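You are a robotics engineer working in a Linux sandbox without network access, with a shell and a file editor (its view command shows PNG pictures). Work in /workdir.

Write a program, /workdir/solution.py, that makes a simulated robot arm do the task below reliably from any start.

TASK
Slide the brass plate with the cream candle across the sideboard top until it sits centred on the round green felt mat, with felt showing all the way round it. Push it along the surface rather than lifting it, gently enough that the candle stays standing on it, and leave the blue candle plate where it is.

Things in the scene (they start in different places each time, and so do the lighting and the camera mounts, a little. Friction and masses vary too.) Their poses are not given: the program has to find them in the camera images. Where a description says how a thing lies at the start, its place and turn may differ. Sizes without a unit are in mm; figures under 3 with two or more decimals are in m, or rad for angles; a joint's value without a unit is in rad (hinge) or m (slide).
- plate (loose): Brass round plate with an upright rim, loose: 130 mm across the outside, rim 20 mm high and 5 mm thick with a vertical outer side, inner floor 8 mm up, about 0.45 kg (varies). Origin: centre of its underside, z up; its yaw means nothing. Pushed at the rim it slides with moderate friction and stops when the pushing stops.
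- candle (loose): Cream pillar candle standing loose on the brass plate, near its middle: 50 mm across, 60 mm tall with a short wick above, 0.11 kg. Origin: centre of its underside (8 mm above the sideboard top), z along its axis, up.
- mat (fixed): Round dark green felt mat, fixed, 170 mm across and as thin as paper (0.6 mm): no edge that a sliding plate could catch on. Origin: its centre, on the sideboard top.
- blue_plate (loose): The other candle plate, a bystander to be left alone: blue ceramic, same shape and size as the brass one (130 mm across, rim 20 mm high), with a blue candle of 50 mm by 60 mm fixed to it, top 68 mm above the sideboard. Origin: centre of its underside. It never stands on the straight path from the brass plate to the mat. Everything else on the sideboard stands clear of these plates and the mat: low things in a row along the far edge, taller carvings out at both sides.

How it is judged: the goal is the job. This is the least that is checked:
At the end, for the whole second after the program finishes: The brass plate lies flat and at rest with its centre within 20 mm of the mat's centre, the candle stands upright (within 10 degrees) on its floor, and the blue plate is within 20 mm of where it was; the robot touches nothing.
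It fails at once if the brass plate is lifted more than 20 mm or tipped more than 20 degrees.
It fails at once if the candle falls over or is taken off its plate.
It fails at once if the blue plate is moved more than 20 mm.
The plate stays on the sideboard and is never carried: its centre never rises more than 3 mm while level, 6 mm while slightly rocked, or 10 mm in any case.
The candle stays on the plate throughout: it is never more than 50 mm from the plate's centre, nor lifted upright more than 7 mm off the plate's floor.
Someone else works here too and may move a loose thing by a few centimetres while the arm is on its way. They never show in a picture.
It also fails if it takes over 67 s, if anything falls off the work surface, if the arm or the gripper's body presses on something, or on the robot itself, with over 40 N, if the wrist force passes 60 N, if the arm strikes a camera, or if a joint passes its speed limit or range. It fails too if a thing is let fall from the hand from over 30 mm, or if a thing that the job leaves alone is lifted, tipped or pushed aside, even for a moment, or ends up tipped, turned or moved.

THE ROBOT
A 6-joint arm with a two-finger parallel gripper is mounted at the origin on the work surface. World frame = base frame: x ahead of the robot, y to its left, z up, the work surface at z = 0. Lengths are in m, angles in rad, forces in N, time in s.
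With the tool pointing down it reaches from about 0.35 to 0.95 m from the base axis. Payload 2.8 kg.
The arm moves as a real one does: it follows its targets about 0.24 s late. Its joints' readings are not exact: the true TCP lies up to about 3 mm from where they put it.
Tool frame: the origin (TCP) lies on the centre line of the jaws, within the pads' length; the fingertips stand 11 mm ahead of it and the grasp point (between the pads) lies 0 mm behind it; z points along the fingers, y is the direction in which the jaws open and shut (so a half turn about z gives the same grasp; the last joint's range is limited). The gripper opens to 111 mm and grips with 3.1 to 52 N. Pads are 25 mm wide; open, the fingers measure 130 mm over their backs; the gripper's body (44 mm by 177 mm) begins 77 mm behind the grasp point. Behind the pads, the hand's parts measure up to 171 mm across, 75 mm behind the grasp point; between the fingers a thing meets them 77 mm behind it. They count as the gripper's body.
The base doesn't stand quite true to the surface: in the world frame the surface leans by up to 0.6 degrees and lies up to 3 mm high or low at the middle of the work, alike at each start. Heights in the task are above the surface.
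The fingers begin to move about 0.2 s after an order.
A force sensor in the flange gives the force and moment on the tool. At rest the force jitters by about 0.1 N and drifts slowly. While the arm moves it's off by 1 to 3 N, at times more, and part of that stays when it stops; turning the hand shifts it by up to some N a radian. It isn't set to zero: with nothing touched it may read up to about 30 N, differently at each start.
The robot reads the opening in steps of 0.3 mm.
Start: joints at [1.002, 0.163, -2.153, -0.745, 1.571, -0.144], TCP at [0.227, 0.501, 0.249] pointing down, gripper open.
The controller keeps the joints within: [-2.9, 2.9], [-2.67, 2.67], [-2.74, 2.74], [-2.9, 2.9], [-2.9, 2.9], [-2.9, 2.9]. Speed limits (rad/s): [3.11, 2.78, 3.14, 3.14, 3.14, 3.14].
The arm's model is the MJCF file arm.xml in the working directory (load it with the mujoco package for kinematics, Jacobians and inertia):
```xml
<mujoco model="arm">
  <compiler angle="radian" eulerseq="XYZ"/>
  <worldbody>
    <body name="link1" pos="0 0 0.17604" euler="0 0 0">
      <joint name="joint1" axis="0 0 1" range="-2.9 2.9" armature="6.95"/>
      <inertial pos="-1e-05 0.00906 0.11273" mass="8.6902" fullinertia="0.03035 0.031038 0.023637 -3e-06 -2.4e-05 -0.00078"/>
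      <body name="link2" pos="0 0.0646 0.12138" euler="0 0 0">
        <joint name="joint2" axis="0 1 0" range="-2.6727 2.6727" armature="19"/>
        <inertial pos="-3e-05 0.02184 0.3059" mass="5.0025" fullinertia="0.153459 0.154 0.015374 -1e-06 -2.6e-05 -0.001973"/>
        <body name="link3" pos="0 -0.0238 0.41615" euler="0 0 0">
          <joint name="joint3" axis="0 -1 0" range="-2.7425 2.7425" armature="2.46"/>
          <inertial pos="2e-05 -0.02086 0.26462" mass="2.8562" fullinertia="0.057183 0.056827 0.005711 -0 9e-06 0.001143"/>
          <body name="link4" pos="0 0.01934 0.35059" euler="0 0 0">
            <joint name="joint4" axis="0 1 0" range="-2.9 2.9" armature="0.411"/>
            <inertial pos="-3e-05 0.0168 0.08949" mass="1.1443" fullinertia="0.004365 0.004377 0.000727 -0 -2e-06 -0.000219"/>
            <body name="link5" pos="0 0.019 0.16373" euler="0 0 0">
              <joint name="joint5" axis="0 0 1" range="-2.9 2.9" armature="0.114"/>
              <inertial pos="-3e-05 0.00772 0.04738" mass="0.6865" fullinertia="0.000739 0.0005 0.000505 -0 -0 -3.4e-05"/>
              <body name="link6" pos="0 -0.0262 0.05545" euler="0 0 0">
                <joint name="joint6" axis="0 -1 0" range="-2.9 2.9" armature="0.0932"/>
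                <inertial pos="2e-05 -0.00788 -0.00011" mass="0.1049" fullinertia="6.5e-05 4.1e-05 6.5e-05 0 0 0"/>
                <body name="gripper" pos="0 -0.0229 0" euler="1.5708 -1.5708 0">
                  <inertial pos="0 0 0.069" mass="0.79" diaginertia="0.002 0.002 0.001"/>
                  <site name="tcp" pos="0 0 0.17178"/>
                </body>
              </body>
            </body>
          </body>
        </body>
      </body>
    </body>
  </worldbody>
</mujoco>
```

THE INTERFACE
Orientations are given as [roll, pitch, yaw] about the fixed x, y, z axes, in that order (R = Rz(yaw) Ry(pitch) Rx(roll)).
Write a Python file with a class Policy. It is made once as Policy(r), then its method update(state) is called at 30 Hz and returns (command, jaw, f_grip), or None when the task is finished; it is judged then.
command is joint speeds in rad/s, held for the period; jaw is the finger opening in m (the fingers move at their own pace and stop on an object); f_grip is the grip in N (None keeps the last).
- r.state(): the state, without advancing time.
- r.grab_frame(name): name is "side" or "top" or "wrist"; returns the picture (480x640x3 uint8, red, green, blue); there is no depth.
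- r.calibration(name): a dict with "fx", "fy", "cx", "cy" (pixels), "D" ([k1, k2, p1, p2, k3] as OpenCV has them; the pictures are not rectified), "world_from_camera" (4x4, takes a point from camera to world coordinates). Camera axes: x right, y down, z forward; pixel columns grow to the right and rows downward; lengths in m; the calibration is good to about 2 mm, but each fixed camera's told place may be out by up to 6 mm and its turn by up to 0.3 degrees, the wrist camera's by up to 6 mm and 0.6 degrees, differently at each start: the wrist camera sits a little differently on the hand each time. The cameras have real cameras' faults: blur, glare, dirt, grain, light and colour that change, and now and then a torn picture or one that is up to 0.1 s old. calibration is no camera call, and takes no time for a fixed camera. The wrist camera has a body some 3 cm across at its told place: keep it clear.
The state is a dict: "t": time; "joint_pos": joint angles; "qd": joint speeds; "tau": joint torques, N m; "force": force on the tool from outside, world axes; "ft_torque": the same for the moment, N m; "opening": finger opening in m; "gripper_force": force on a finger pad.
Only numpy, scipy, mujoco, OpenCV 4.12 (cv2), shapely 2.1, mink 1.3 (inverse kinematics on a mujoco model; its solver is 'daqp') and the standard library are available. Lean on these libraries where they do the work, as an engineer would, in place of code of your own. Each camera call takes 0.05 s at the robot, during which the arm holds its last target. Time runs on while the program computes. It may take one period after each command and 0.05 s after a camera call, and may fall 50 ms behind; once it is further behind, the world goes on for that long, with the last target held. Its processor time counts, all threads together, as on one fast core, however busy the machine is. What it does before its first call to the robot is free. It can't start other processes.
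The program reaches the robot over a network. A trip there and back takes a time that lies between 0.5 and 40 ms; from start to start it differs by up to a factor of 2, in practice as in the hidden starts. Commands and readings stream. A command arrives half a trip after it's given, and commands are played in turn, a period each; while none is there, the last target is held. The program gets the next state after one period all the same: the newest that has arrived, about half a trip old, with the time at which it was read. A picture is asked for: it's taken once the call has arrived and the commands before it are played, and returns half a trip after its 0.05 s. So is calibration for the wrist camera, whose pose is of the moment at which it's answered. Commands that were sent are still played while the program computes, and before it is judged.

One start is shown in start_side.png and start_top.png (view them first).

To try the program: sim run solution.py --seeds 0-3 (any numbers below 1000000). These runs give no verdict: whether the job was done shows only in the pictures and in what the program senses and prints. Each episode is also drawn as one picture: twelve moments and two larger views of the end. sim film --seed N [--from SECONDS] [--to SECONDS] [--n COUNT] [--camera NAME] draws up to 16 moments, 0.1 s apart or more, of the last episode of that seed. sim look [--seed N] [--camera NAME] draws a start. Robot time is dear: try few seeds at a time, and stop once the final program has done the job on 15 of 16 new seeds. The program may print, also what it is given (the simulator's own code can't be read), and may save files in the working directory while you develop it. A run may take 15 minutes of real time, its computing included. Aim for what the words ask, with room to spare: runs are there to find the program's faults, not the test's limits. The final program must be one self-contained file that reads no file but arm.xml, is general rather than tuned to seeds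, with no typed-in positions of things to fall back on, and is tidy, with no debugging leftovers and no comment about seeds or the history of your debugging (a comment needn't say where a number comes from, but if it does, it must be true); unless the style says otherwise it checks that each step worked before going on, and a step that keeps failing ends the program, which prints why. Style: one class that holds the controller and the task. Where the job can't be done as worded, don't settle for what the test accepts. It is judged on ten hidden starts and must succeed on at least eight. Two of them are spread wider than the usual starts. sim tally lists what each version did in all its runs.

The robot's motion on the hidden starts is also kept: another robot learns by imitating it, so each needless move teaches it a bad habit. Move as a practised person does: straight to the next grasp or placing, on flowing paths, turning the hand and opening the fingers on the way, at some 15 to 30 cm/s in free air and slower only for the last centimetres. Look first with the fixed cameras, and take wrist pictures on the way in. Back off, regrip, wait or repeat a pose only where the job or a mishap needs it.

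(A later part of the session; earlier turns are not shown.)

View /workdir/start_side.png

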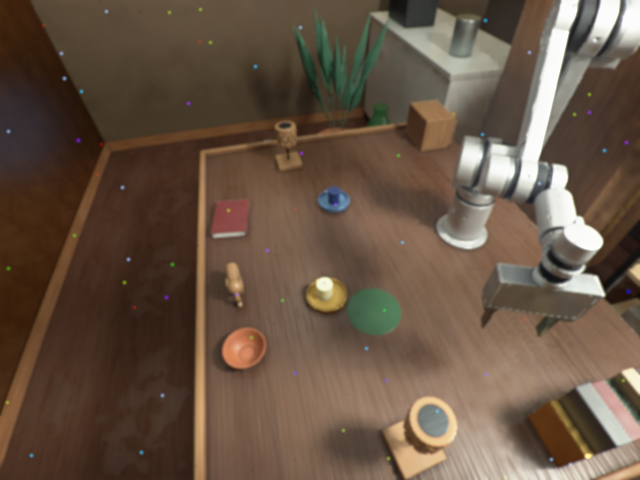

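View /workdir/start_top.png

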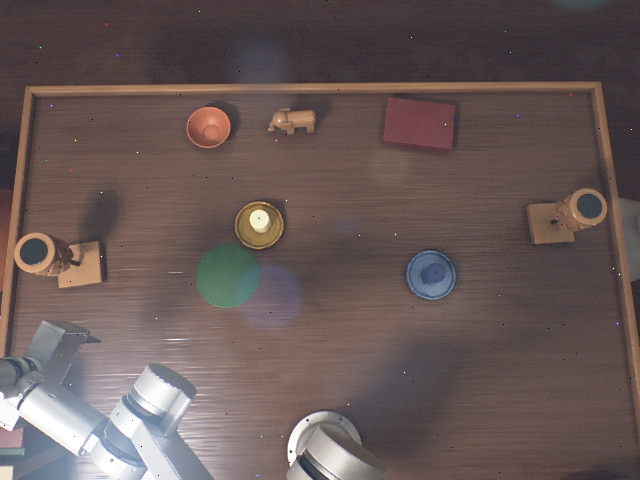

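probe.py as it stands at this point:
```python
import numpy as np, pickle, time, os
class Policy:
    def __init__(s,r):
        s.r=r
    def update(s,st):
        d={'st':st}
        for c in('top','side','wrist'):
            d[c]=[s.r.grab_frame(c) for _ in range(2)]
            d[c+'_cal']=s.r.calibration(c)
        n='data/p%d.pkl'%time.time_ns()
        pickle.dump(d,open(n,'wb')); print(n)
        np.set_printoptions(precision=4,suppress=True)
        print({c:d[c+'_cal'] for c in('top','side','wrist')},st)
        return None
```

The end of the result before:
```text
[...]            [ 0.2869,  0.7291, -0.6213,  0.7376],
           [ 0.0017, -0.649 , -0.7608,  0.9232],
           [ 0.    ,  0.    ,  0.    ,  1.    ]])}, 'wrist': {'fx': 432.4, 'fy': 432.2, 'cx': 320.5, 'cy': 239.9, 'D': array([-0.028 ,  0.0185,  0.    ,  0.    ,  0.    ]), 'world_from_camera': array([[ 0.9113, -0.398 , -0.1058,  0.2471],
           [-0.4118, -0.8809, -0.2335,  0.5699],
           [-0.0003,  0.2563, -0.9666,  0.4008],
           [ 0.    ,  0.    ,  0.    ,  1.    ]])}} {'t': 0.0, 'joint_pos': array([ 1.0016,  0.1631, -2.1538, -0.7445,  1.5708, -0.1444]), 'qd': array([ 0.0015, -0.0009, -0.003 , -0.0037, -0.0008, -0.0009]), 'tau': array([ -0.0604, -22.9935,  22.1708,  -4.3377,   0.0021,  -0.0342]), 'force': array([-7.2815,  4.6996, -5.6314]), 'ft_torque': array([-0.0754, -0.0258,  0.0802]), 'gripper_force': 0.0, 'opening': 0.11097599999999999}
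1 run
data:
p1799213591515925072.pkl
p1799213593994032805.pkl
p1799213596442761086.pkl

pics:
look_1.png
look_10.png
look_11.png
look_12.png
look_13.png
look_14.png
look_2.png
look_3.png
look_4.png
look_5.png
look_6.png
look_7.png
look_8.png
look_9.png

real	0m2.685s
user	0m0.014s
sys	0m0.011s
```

```bash
cd /workdir; cd data; set -- p*.pkl; mv $1 s7.pkl; mv $2 s9.pkl; mv $3 s11.pkl; cd ..; for s in 0 1 2 3 5 6 8 12; do sim run probe.py --seeds $s >/dev/null; mv data/p*.pkl data/s$s.pkl; done
mkdir -p looks; for s in $(seq 13 60); do p=$(sim look --seed $s --camera top | cut -d' ' -f2); mv $p looks/top$s.png; done
python -c "
import cv2,numpy as np
for k in range(2):
  I=[cv2.resize(cv2.imread(f'looks/top{i}.png')[40:400],None,fx=.75,fy=.75,interpolation=cv2.INTER_AREA) for i in range(13+24*k,37+24*k)]
  for j,im in enumerate(I): cv2.putText(im,str(13+24*k+j),(5,20),0,.7,(255,255,0),2)
  cv2.imwrite(f'm{k}.png',np.vstack([np.hstack(I[i:i+4]) for i in range(0,24,4)]))"
```

View /workdir/m0.png

View /workdir/m1.png

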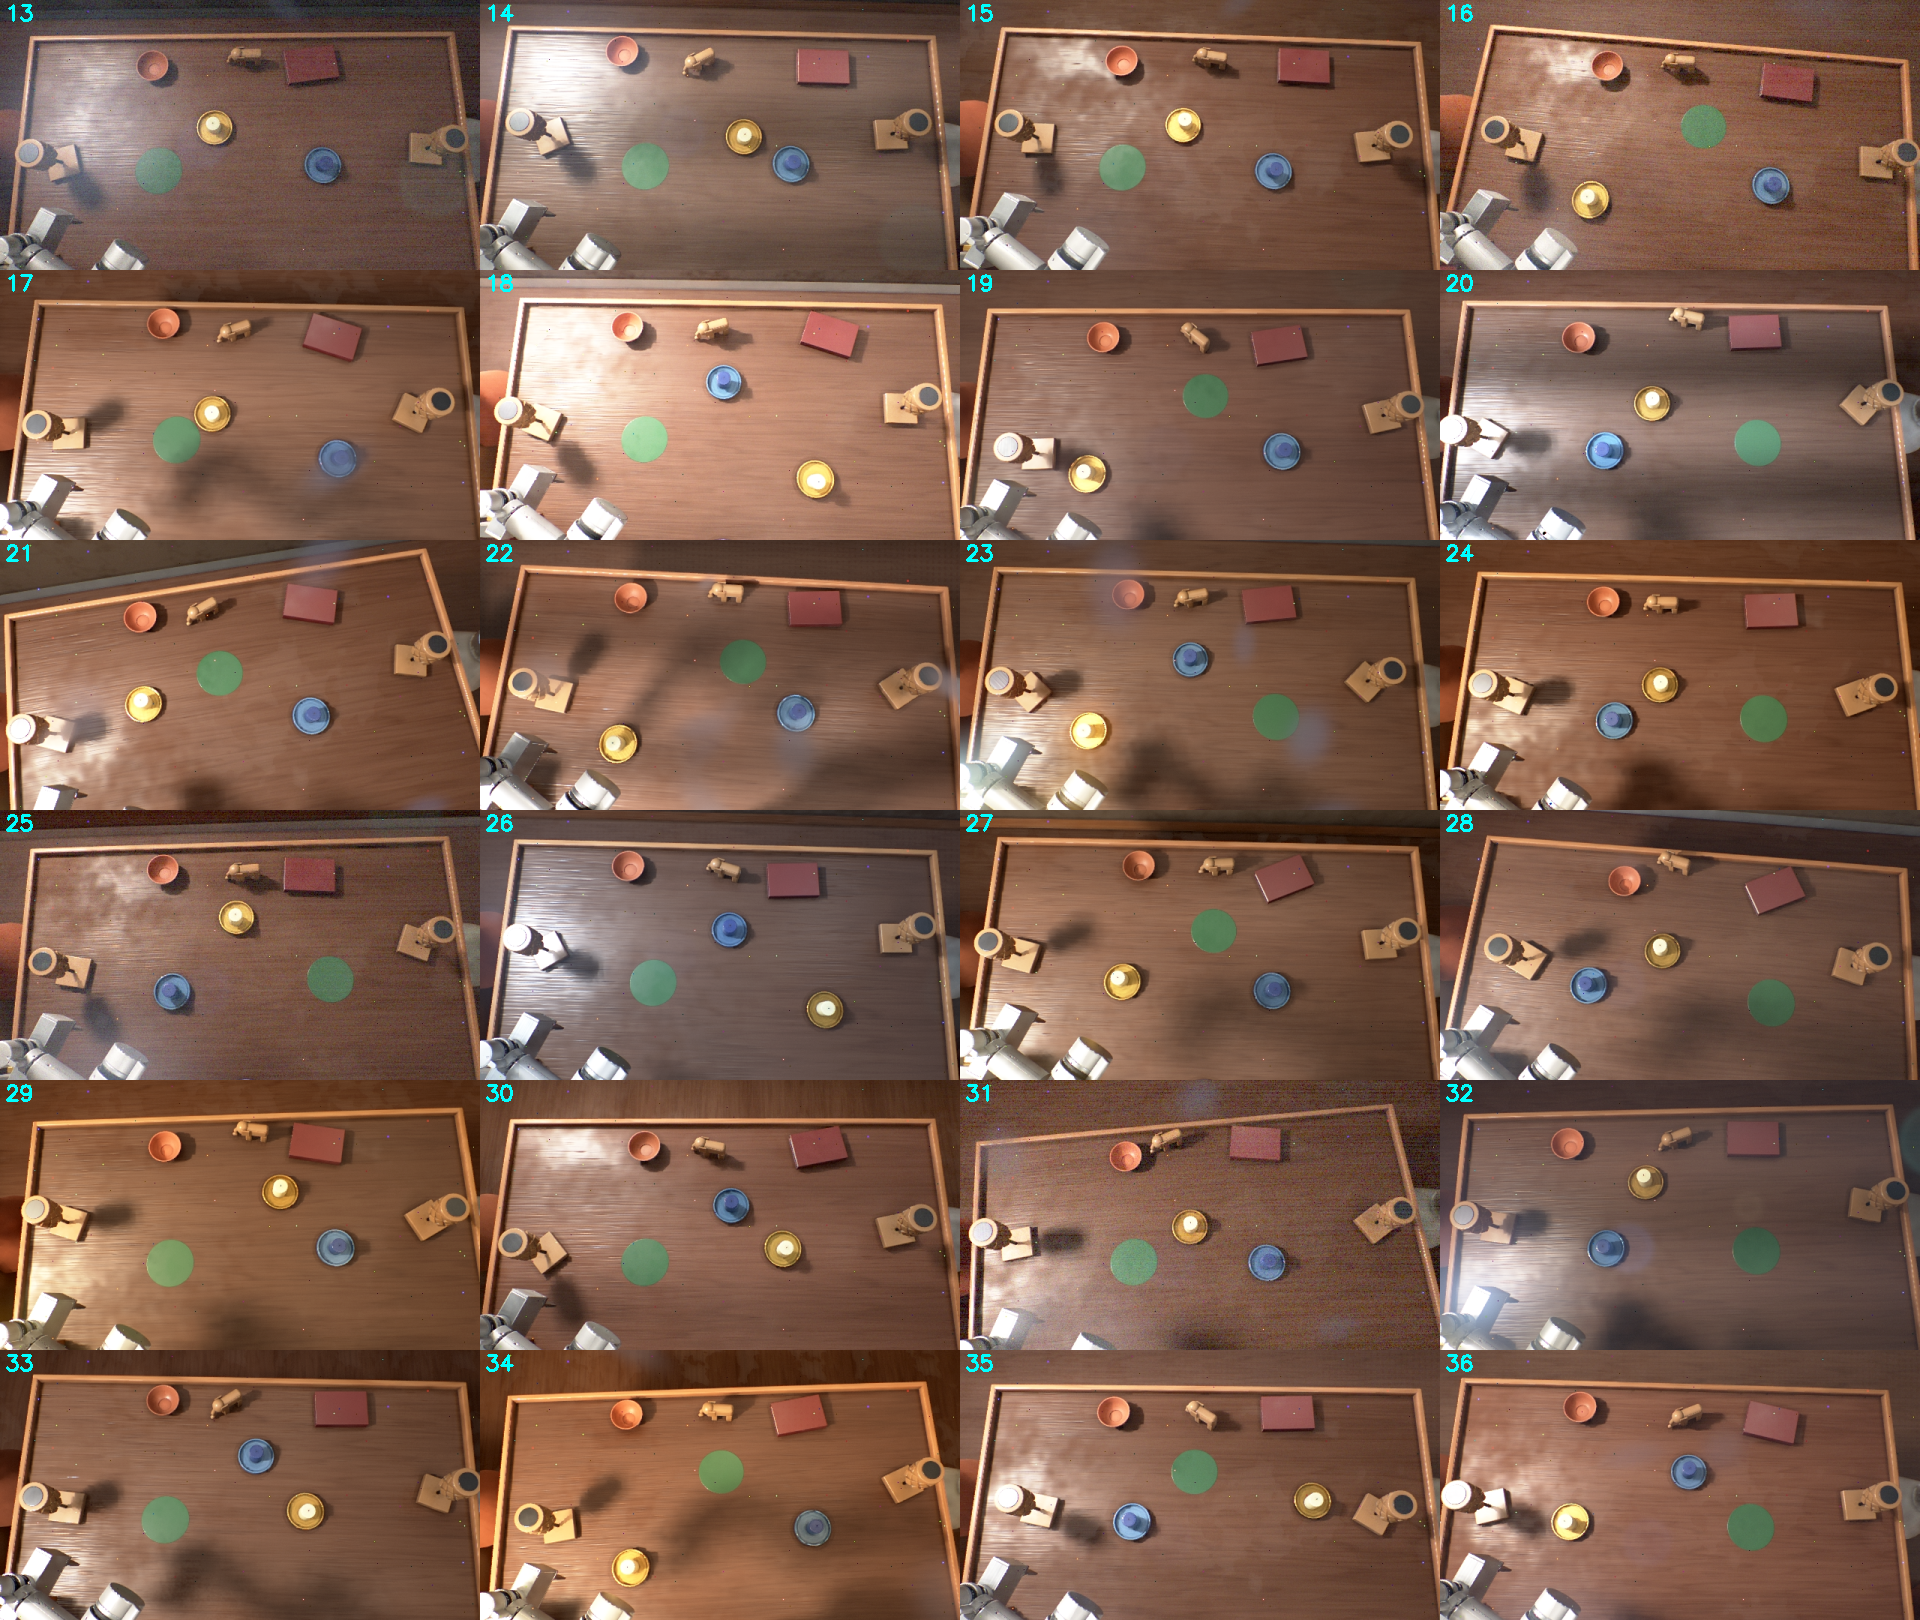

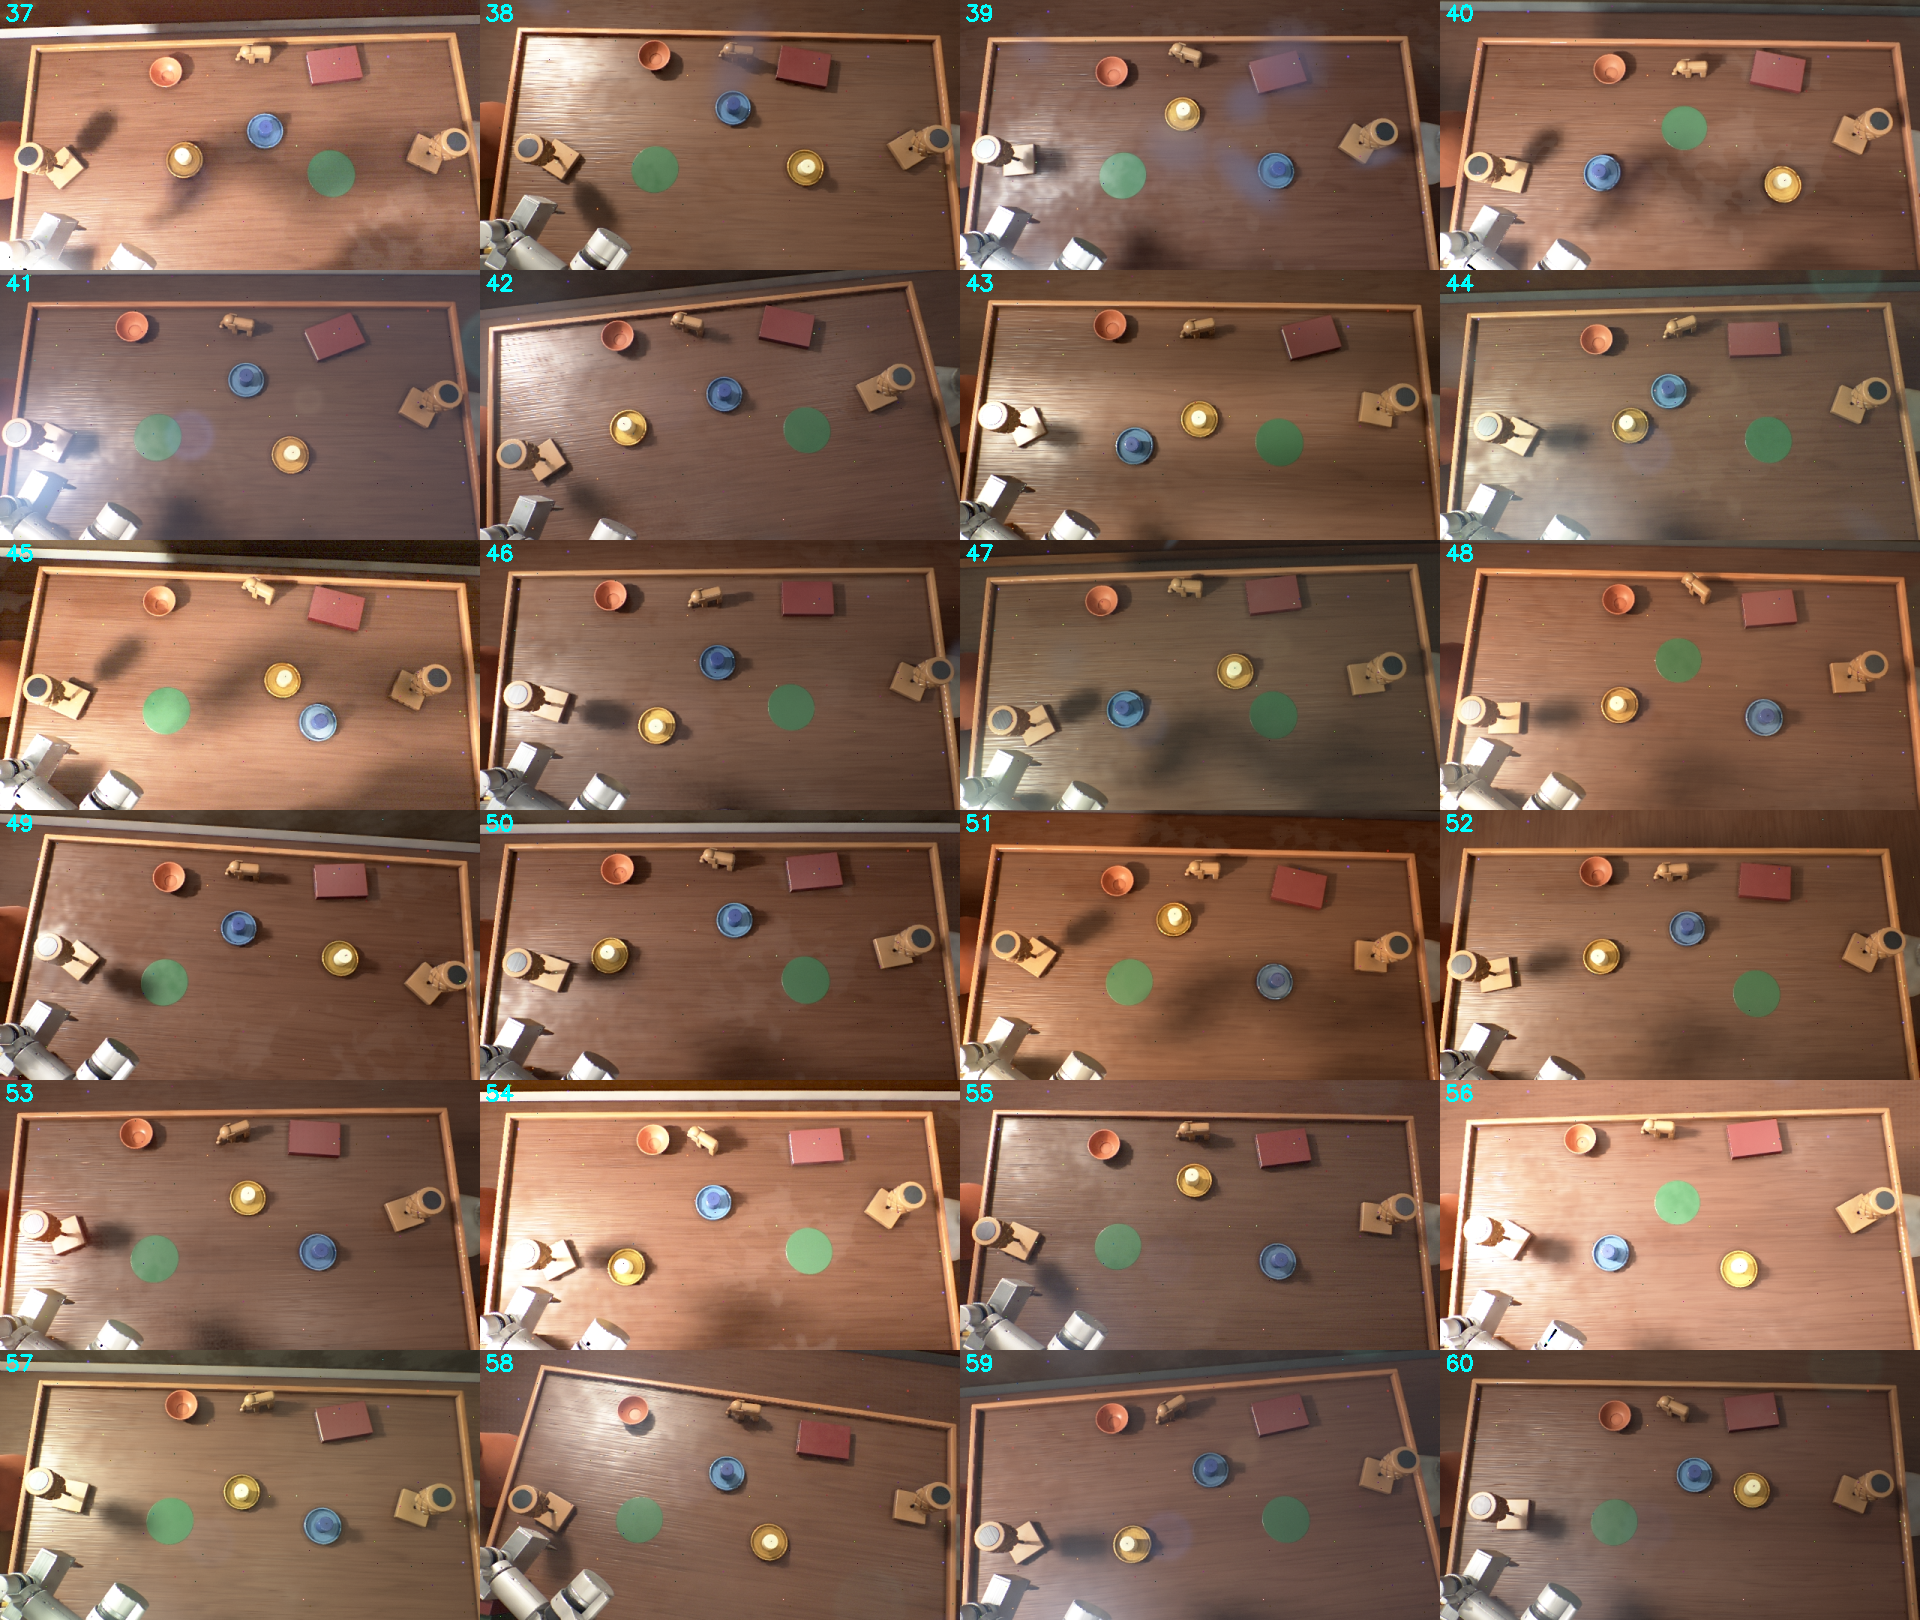

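```bash
cd /workdir; cat > u.py <<'E'
import numpy as np,cv2,pickle
def proj(cal,P):
    T=np.array(cal['world_from_camera']); q=(P-T[:3,3])@T[:3,:3]
    x=q[...,0]/q[...,2];y=q[...,1]/q[...,2];k1,k2,p1,p2,k3=cal['D'];r2=x*x+y*y
    f=1+r2*(k1+r2*(k2+r2*k3))
    return np.stack([cal['fx']*(x*f+2*p1*x*y+p2*(r2+2*x*x))+cal['cx'],cal['fy']*(y*f+p1*(r2+2*y*y)+2*p2*x*y)+cal['cy']],-1)
def ortho(im,cal,z,res=.002,x=(0,1.),y=(-.8,.8)):
    X,Y=np.meshgrid(np.arange(x[1],x[0],-res),np.arange(y[1],y[0],-res),indexing='ij')
    uv=proj(cal,np.stack([X,Y,X*0+z],-1)).astype('f4')
    return cv2.remap(im,uv,None,cv2.INTER_LINEAR)
def ray(cal,u,v):
    K=np.array([[cal['fx'],0,cal['cx']],[0,cal['fy'],cal['cy']],[0,0,1]])
    p=cv2.undistortPoints(np.array([[[u,v]]],'f8'),K,np.array(cal['D']))[0,0];T=np.array(cal['world_from_camera'])
    d=T[:3,:3]@np.r_[p,1];return T[:3,3],d/np.linalg.norm(d)
def tri(*rs):
    A=sum(np.eye(3)-np.outer(d,d) for o,d in rs);b=sum((np.eye(3)-np.outer(d,d))@o for o,d in rs);return np.linalg.solve(A,b)
E
python -c "
from u import *
R=[]
for s in (7,9):
  d=pickle.load(open(f'data/s{s}.pkl','rb'))
  R.append(np.hstack([cv2.resize(d[c][0],None,fx=1.5,fy=1.5) for c in('top','side')]))
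cv2.imwrite('m.png',np.vstack(R)[...,::-1])
R=[]
for s in (7,9,1,11):
  d=pickle.load(open(f'data/s{s}.pkl','rb'))
  R.append(np.hstack([ortho(d[c][0],d[c+'_cal'],0) for c in('top','side')]))
cv2.imwrite('m0.png',np.vstack(R)[...,::-1])
"
```

View /workdir/m.png

View /workdir/m0.png

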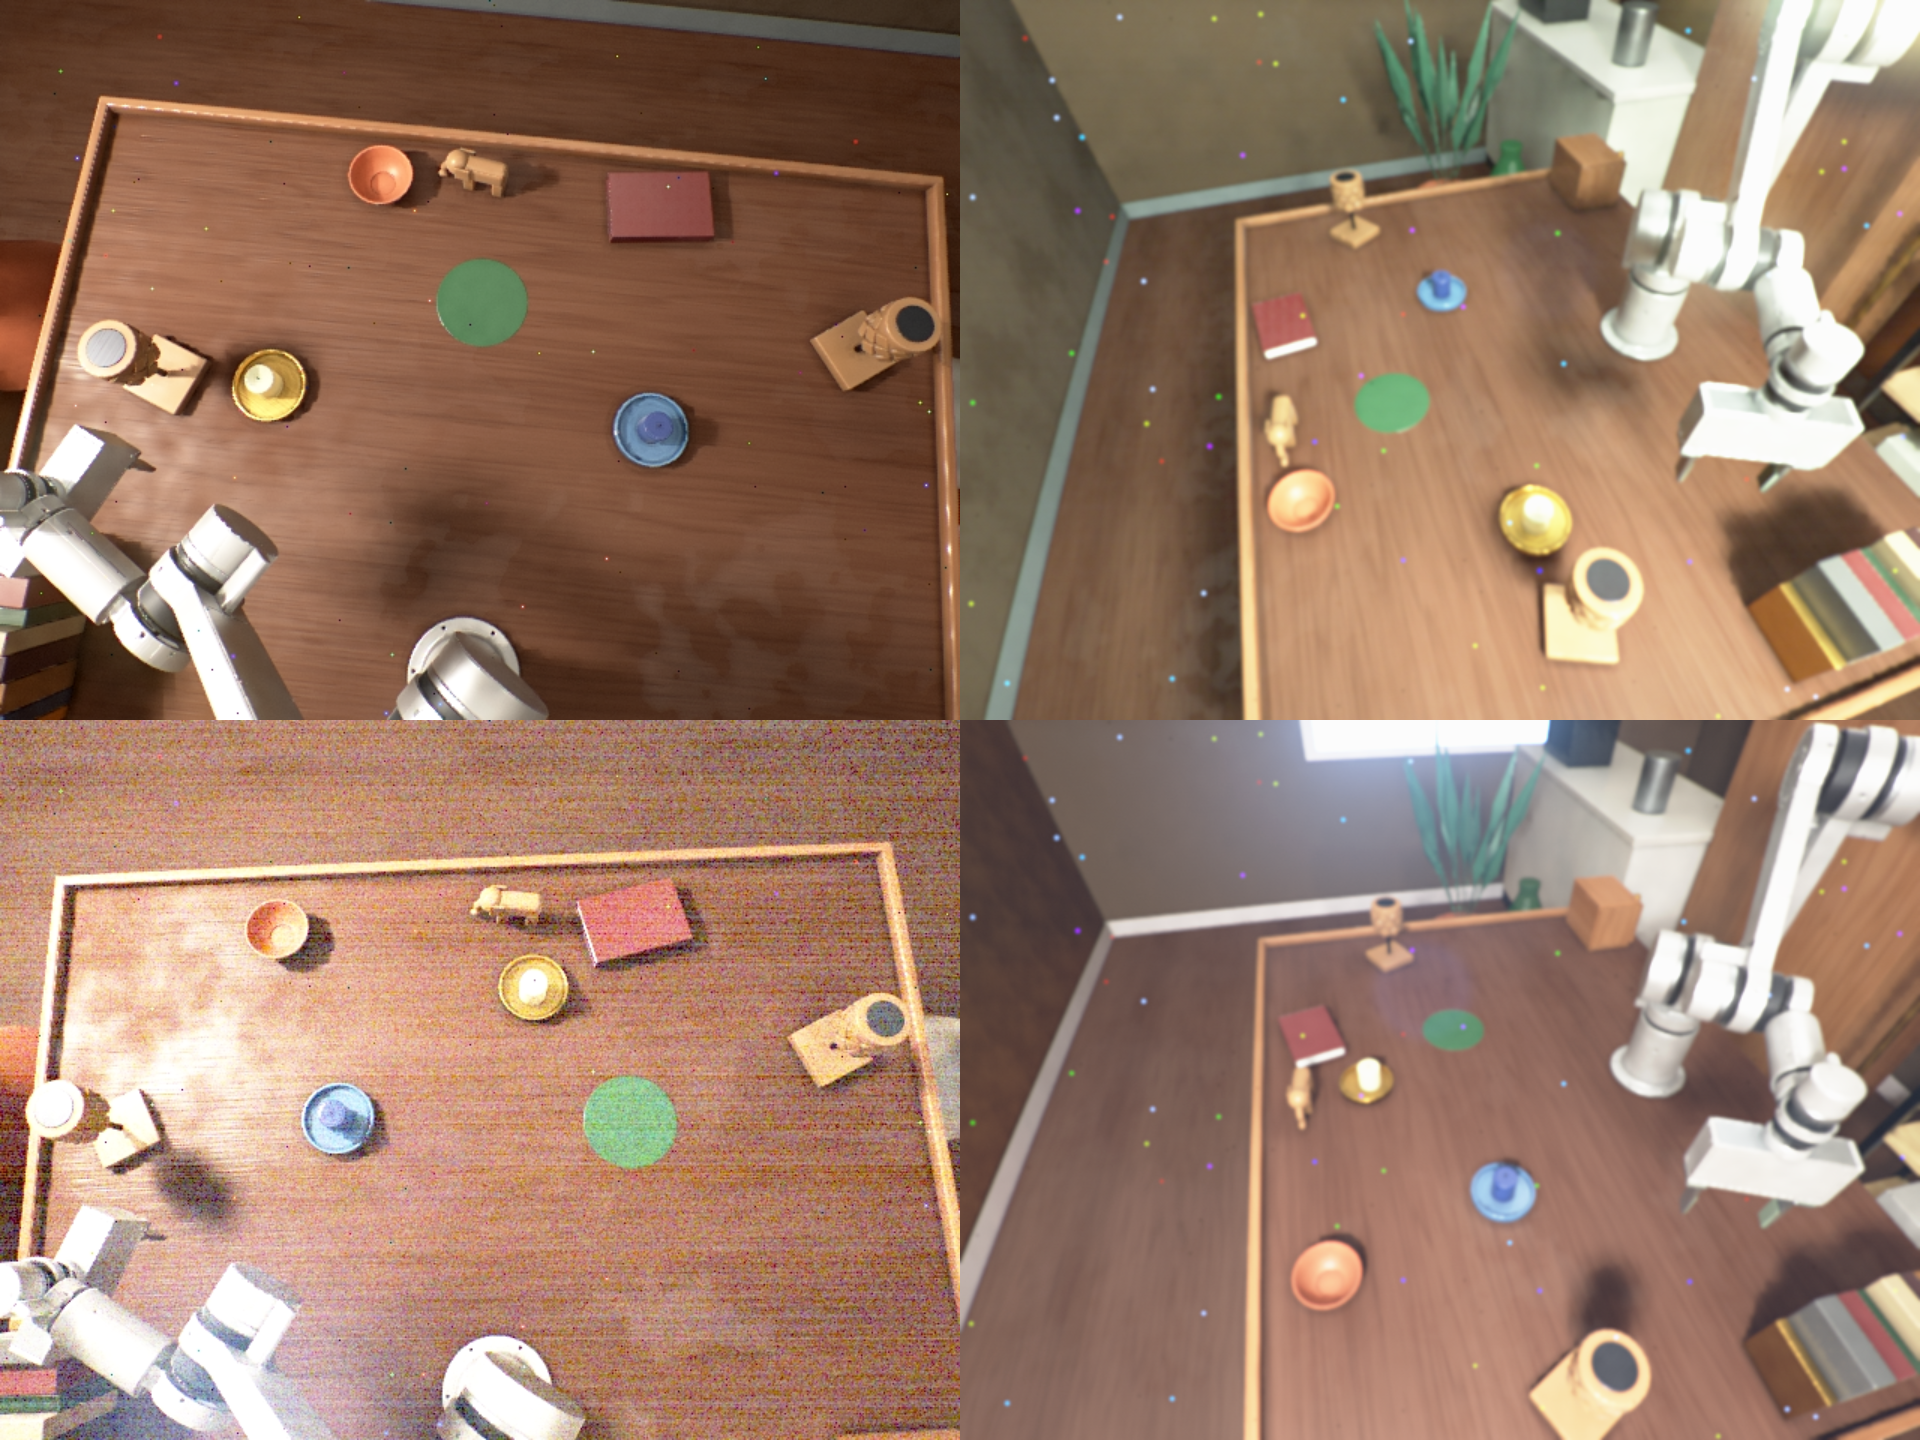

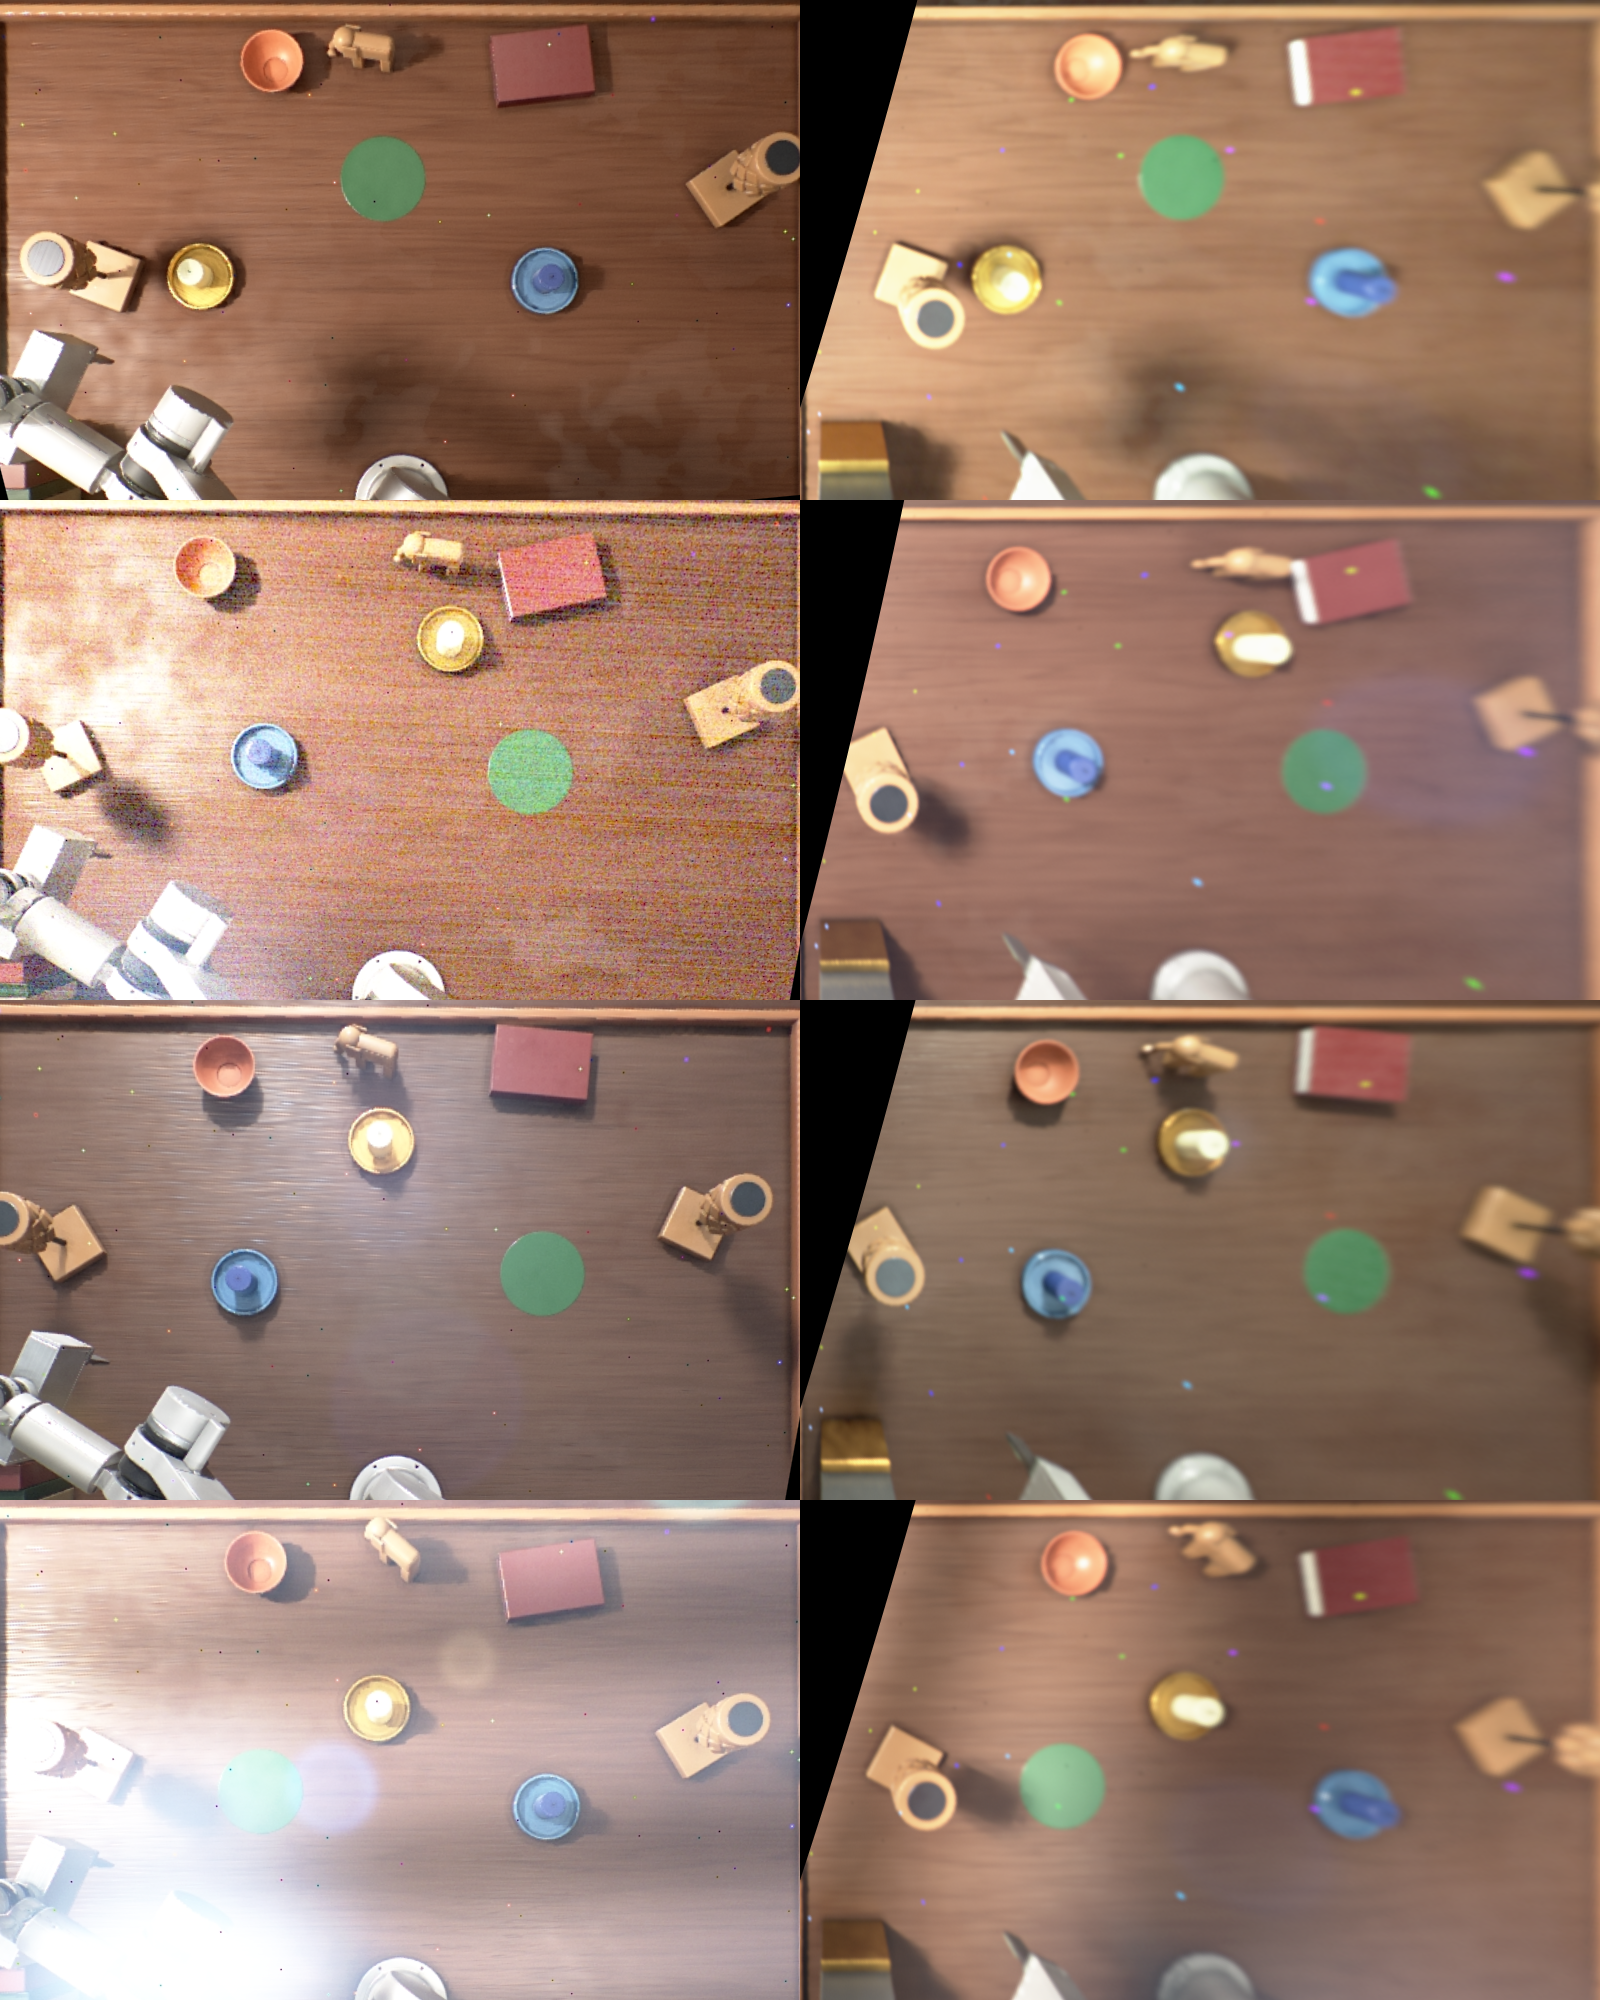

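```bash
cd /workdir; python -c "
from u import *
np.set_printoptions(precision=4,suppress=True)
d=pickle.load(open('data/s7.pkl','rb'))
def T(a,b,oy=0): return tri(ray(d['top_cal'],a[0]/1.5,(a[1]-oy)/1.5),ray(d['side_cal'],(b[0]-960)/1.5,(b[1]-oy)/1.5))
print('L carving',T((105,349),(1607,579)),'R',T((914,322),(1346,177)),'base corner',T((207,362),(1543,589)),'eleph',T((458,156),(1280,434)),'bowl',T((380,175),(1300,500)),'mat',T((482,302),(1392,402)))
d=pickle.load(open('data/s9.pkl','rb'))
print(T((55,1109),(1613,1363),720),T((884,1019),(1386,903),720))
import mujoco
m=mujoco.MjModel.from_xml_path('arm.xml');D=mujoco.MjData(m);D.qpos[:]=d['st']['joint_pos'];mujoco.mj_forward(m,D)
print(D.xpos,D.site_xpos,D.site_xmat.reshape(3,3))
H=np.eye(4);H[:3,:3]=D.site_xmat.reshape(3,3);H[:3,3]=D.site_xpos[0]
print(np.linalg.inv(H)@d['wrist_cal']['world_from_camera'])
R=[pickle.load(open(f'data/s{s}.pkl','rb'))['wrist'][0] for s in (0,1,2,3,5,6,7,8,9)]
cv2.imwrite('m.png',np.vstack([np.hstack(R[i:i+3]) for i in (0,3,6)])[...,::-1])
"
```

View /workdir/m.png

```text
L carving [0.4436 0.5803 0.2175] R [ 0.6209 -0.6485  0.1865] base corner [0.4773 0.5157 0.0042] eleph [0.8879 0.1061 0.0694] bowl [0.8607 0.2483 0.036 ] mat [ 0.645   0.0339 -0.0091]
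[0.4805 0.6524 0.2262] [ 0.5746 -0.6475  0.172 ]
[[ 0.      0.      0.    ]
 [ 0.      0.      0.176 ]
 [-0.0544  0.0348  0.2974]
 [ 0.002   0.0789  0.708 ]
 [ 0.1245  0.3062  0.4701]
 [ 0.1967  0.4543  0.4698]
 [ 0.2266  0.501   0.4435]
 [ 0.2266  0.501   0.4206]] [[0.2264 0.5007 0.2488]] [[ 0.4121  0.9111 -0.0009]
 [ 0.9111 -0.4121 -0.0014]
 [-0.0016 -0.0002 -1.    ]]
[[ 0.0004 -0.967  -0.2548  0.0713]
 [ 1.      0.0004  0.0001 -0.0097]
 [ 0.     -0.2548  0.967  -0.152 ]
 [ 0.      0.      0.      1.    ]]
```

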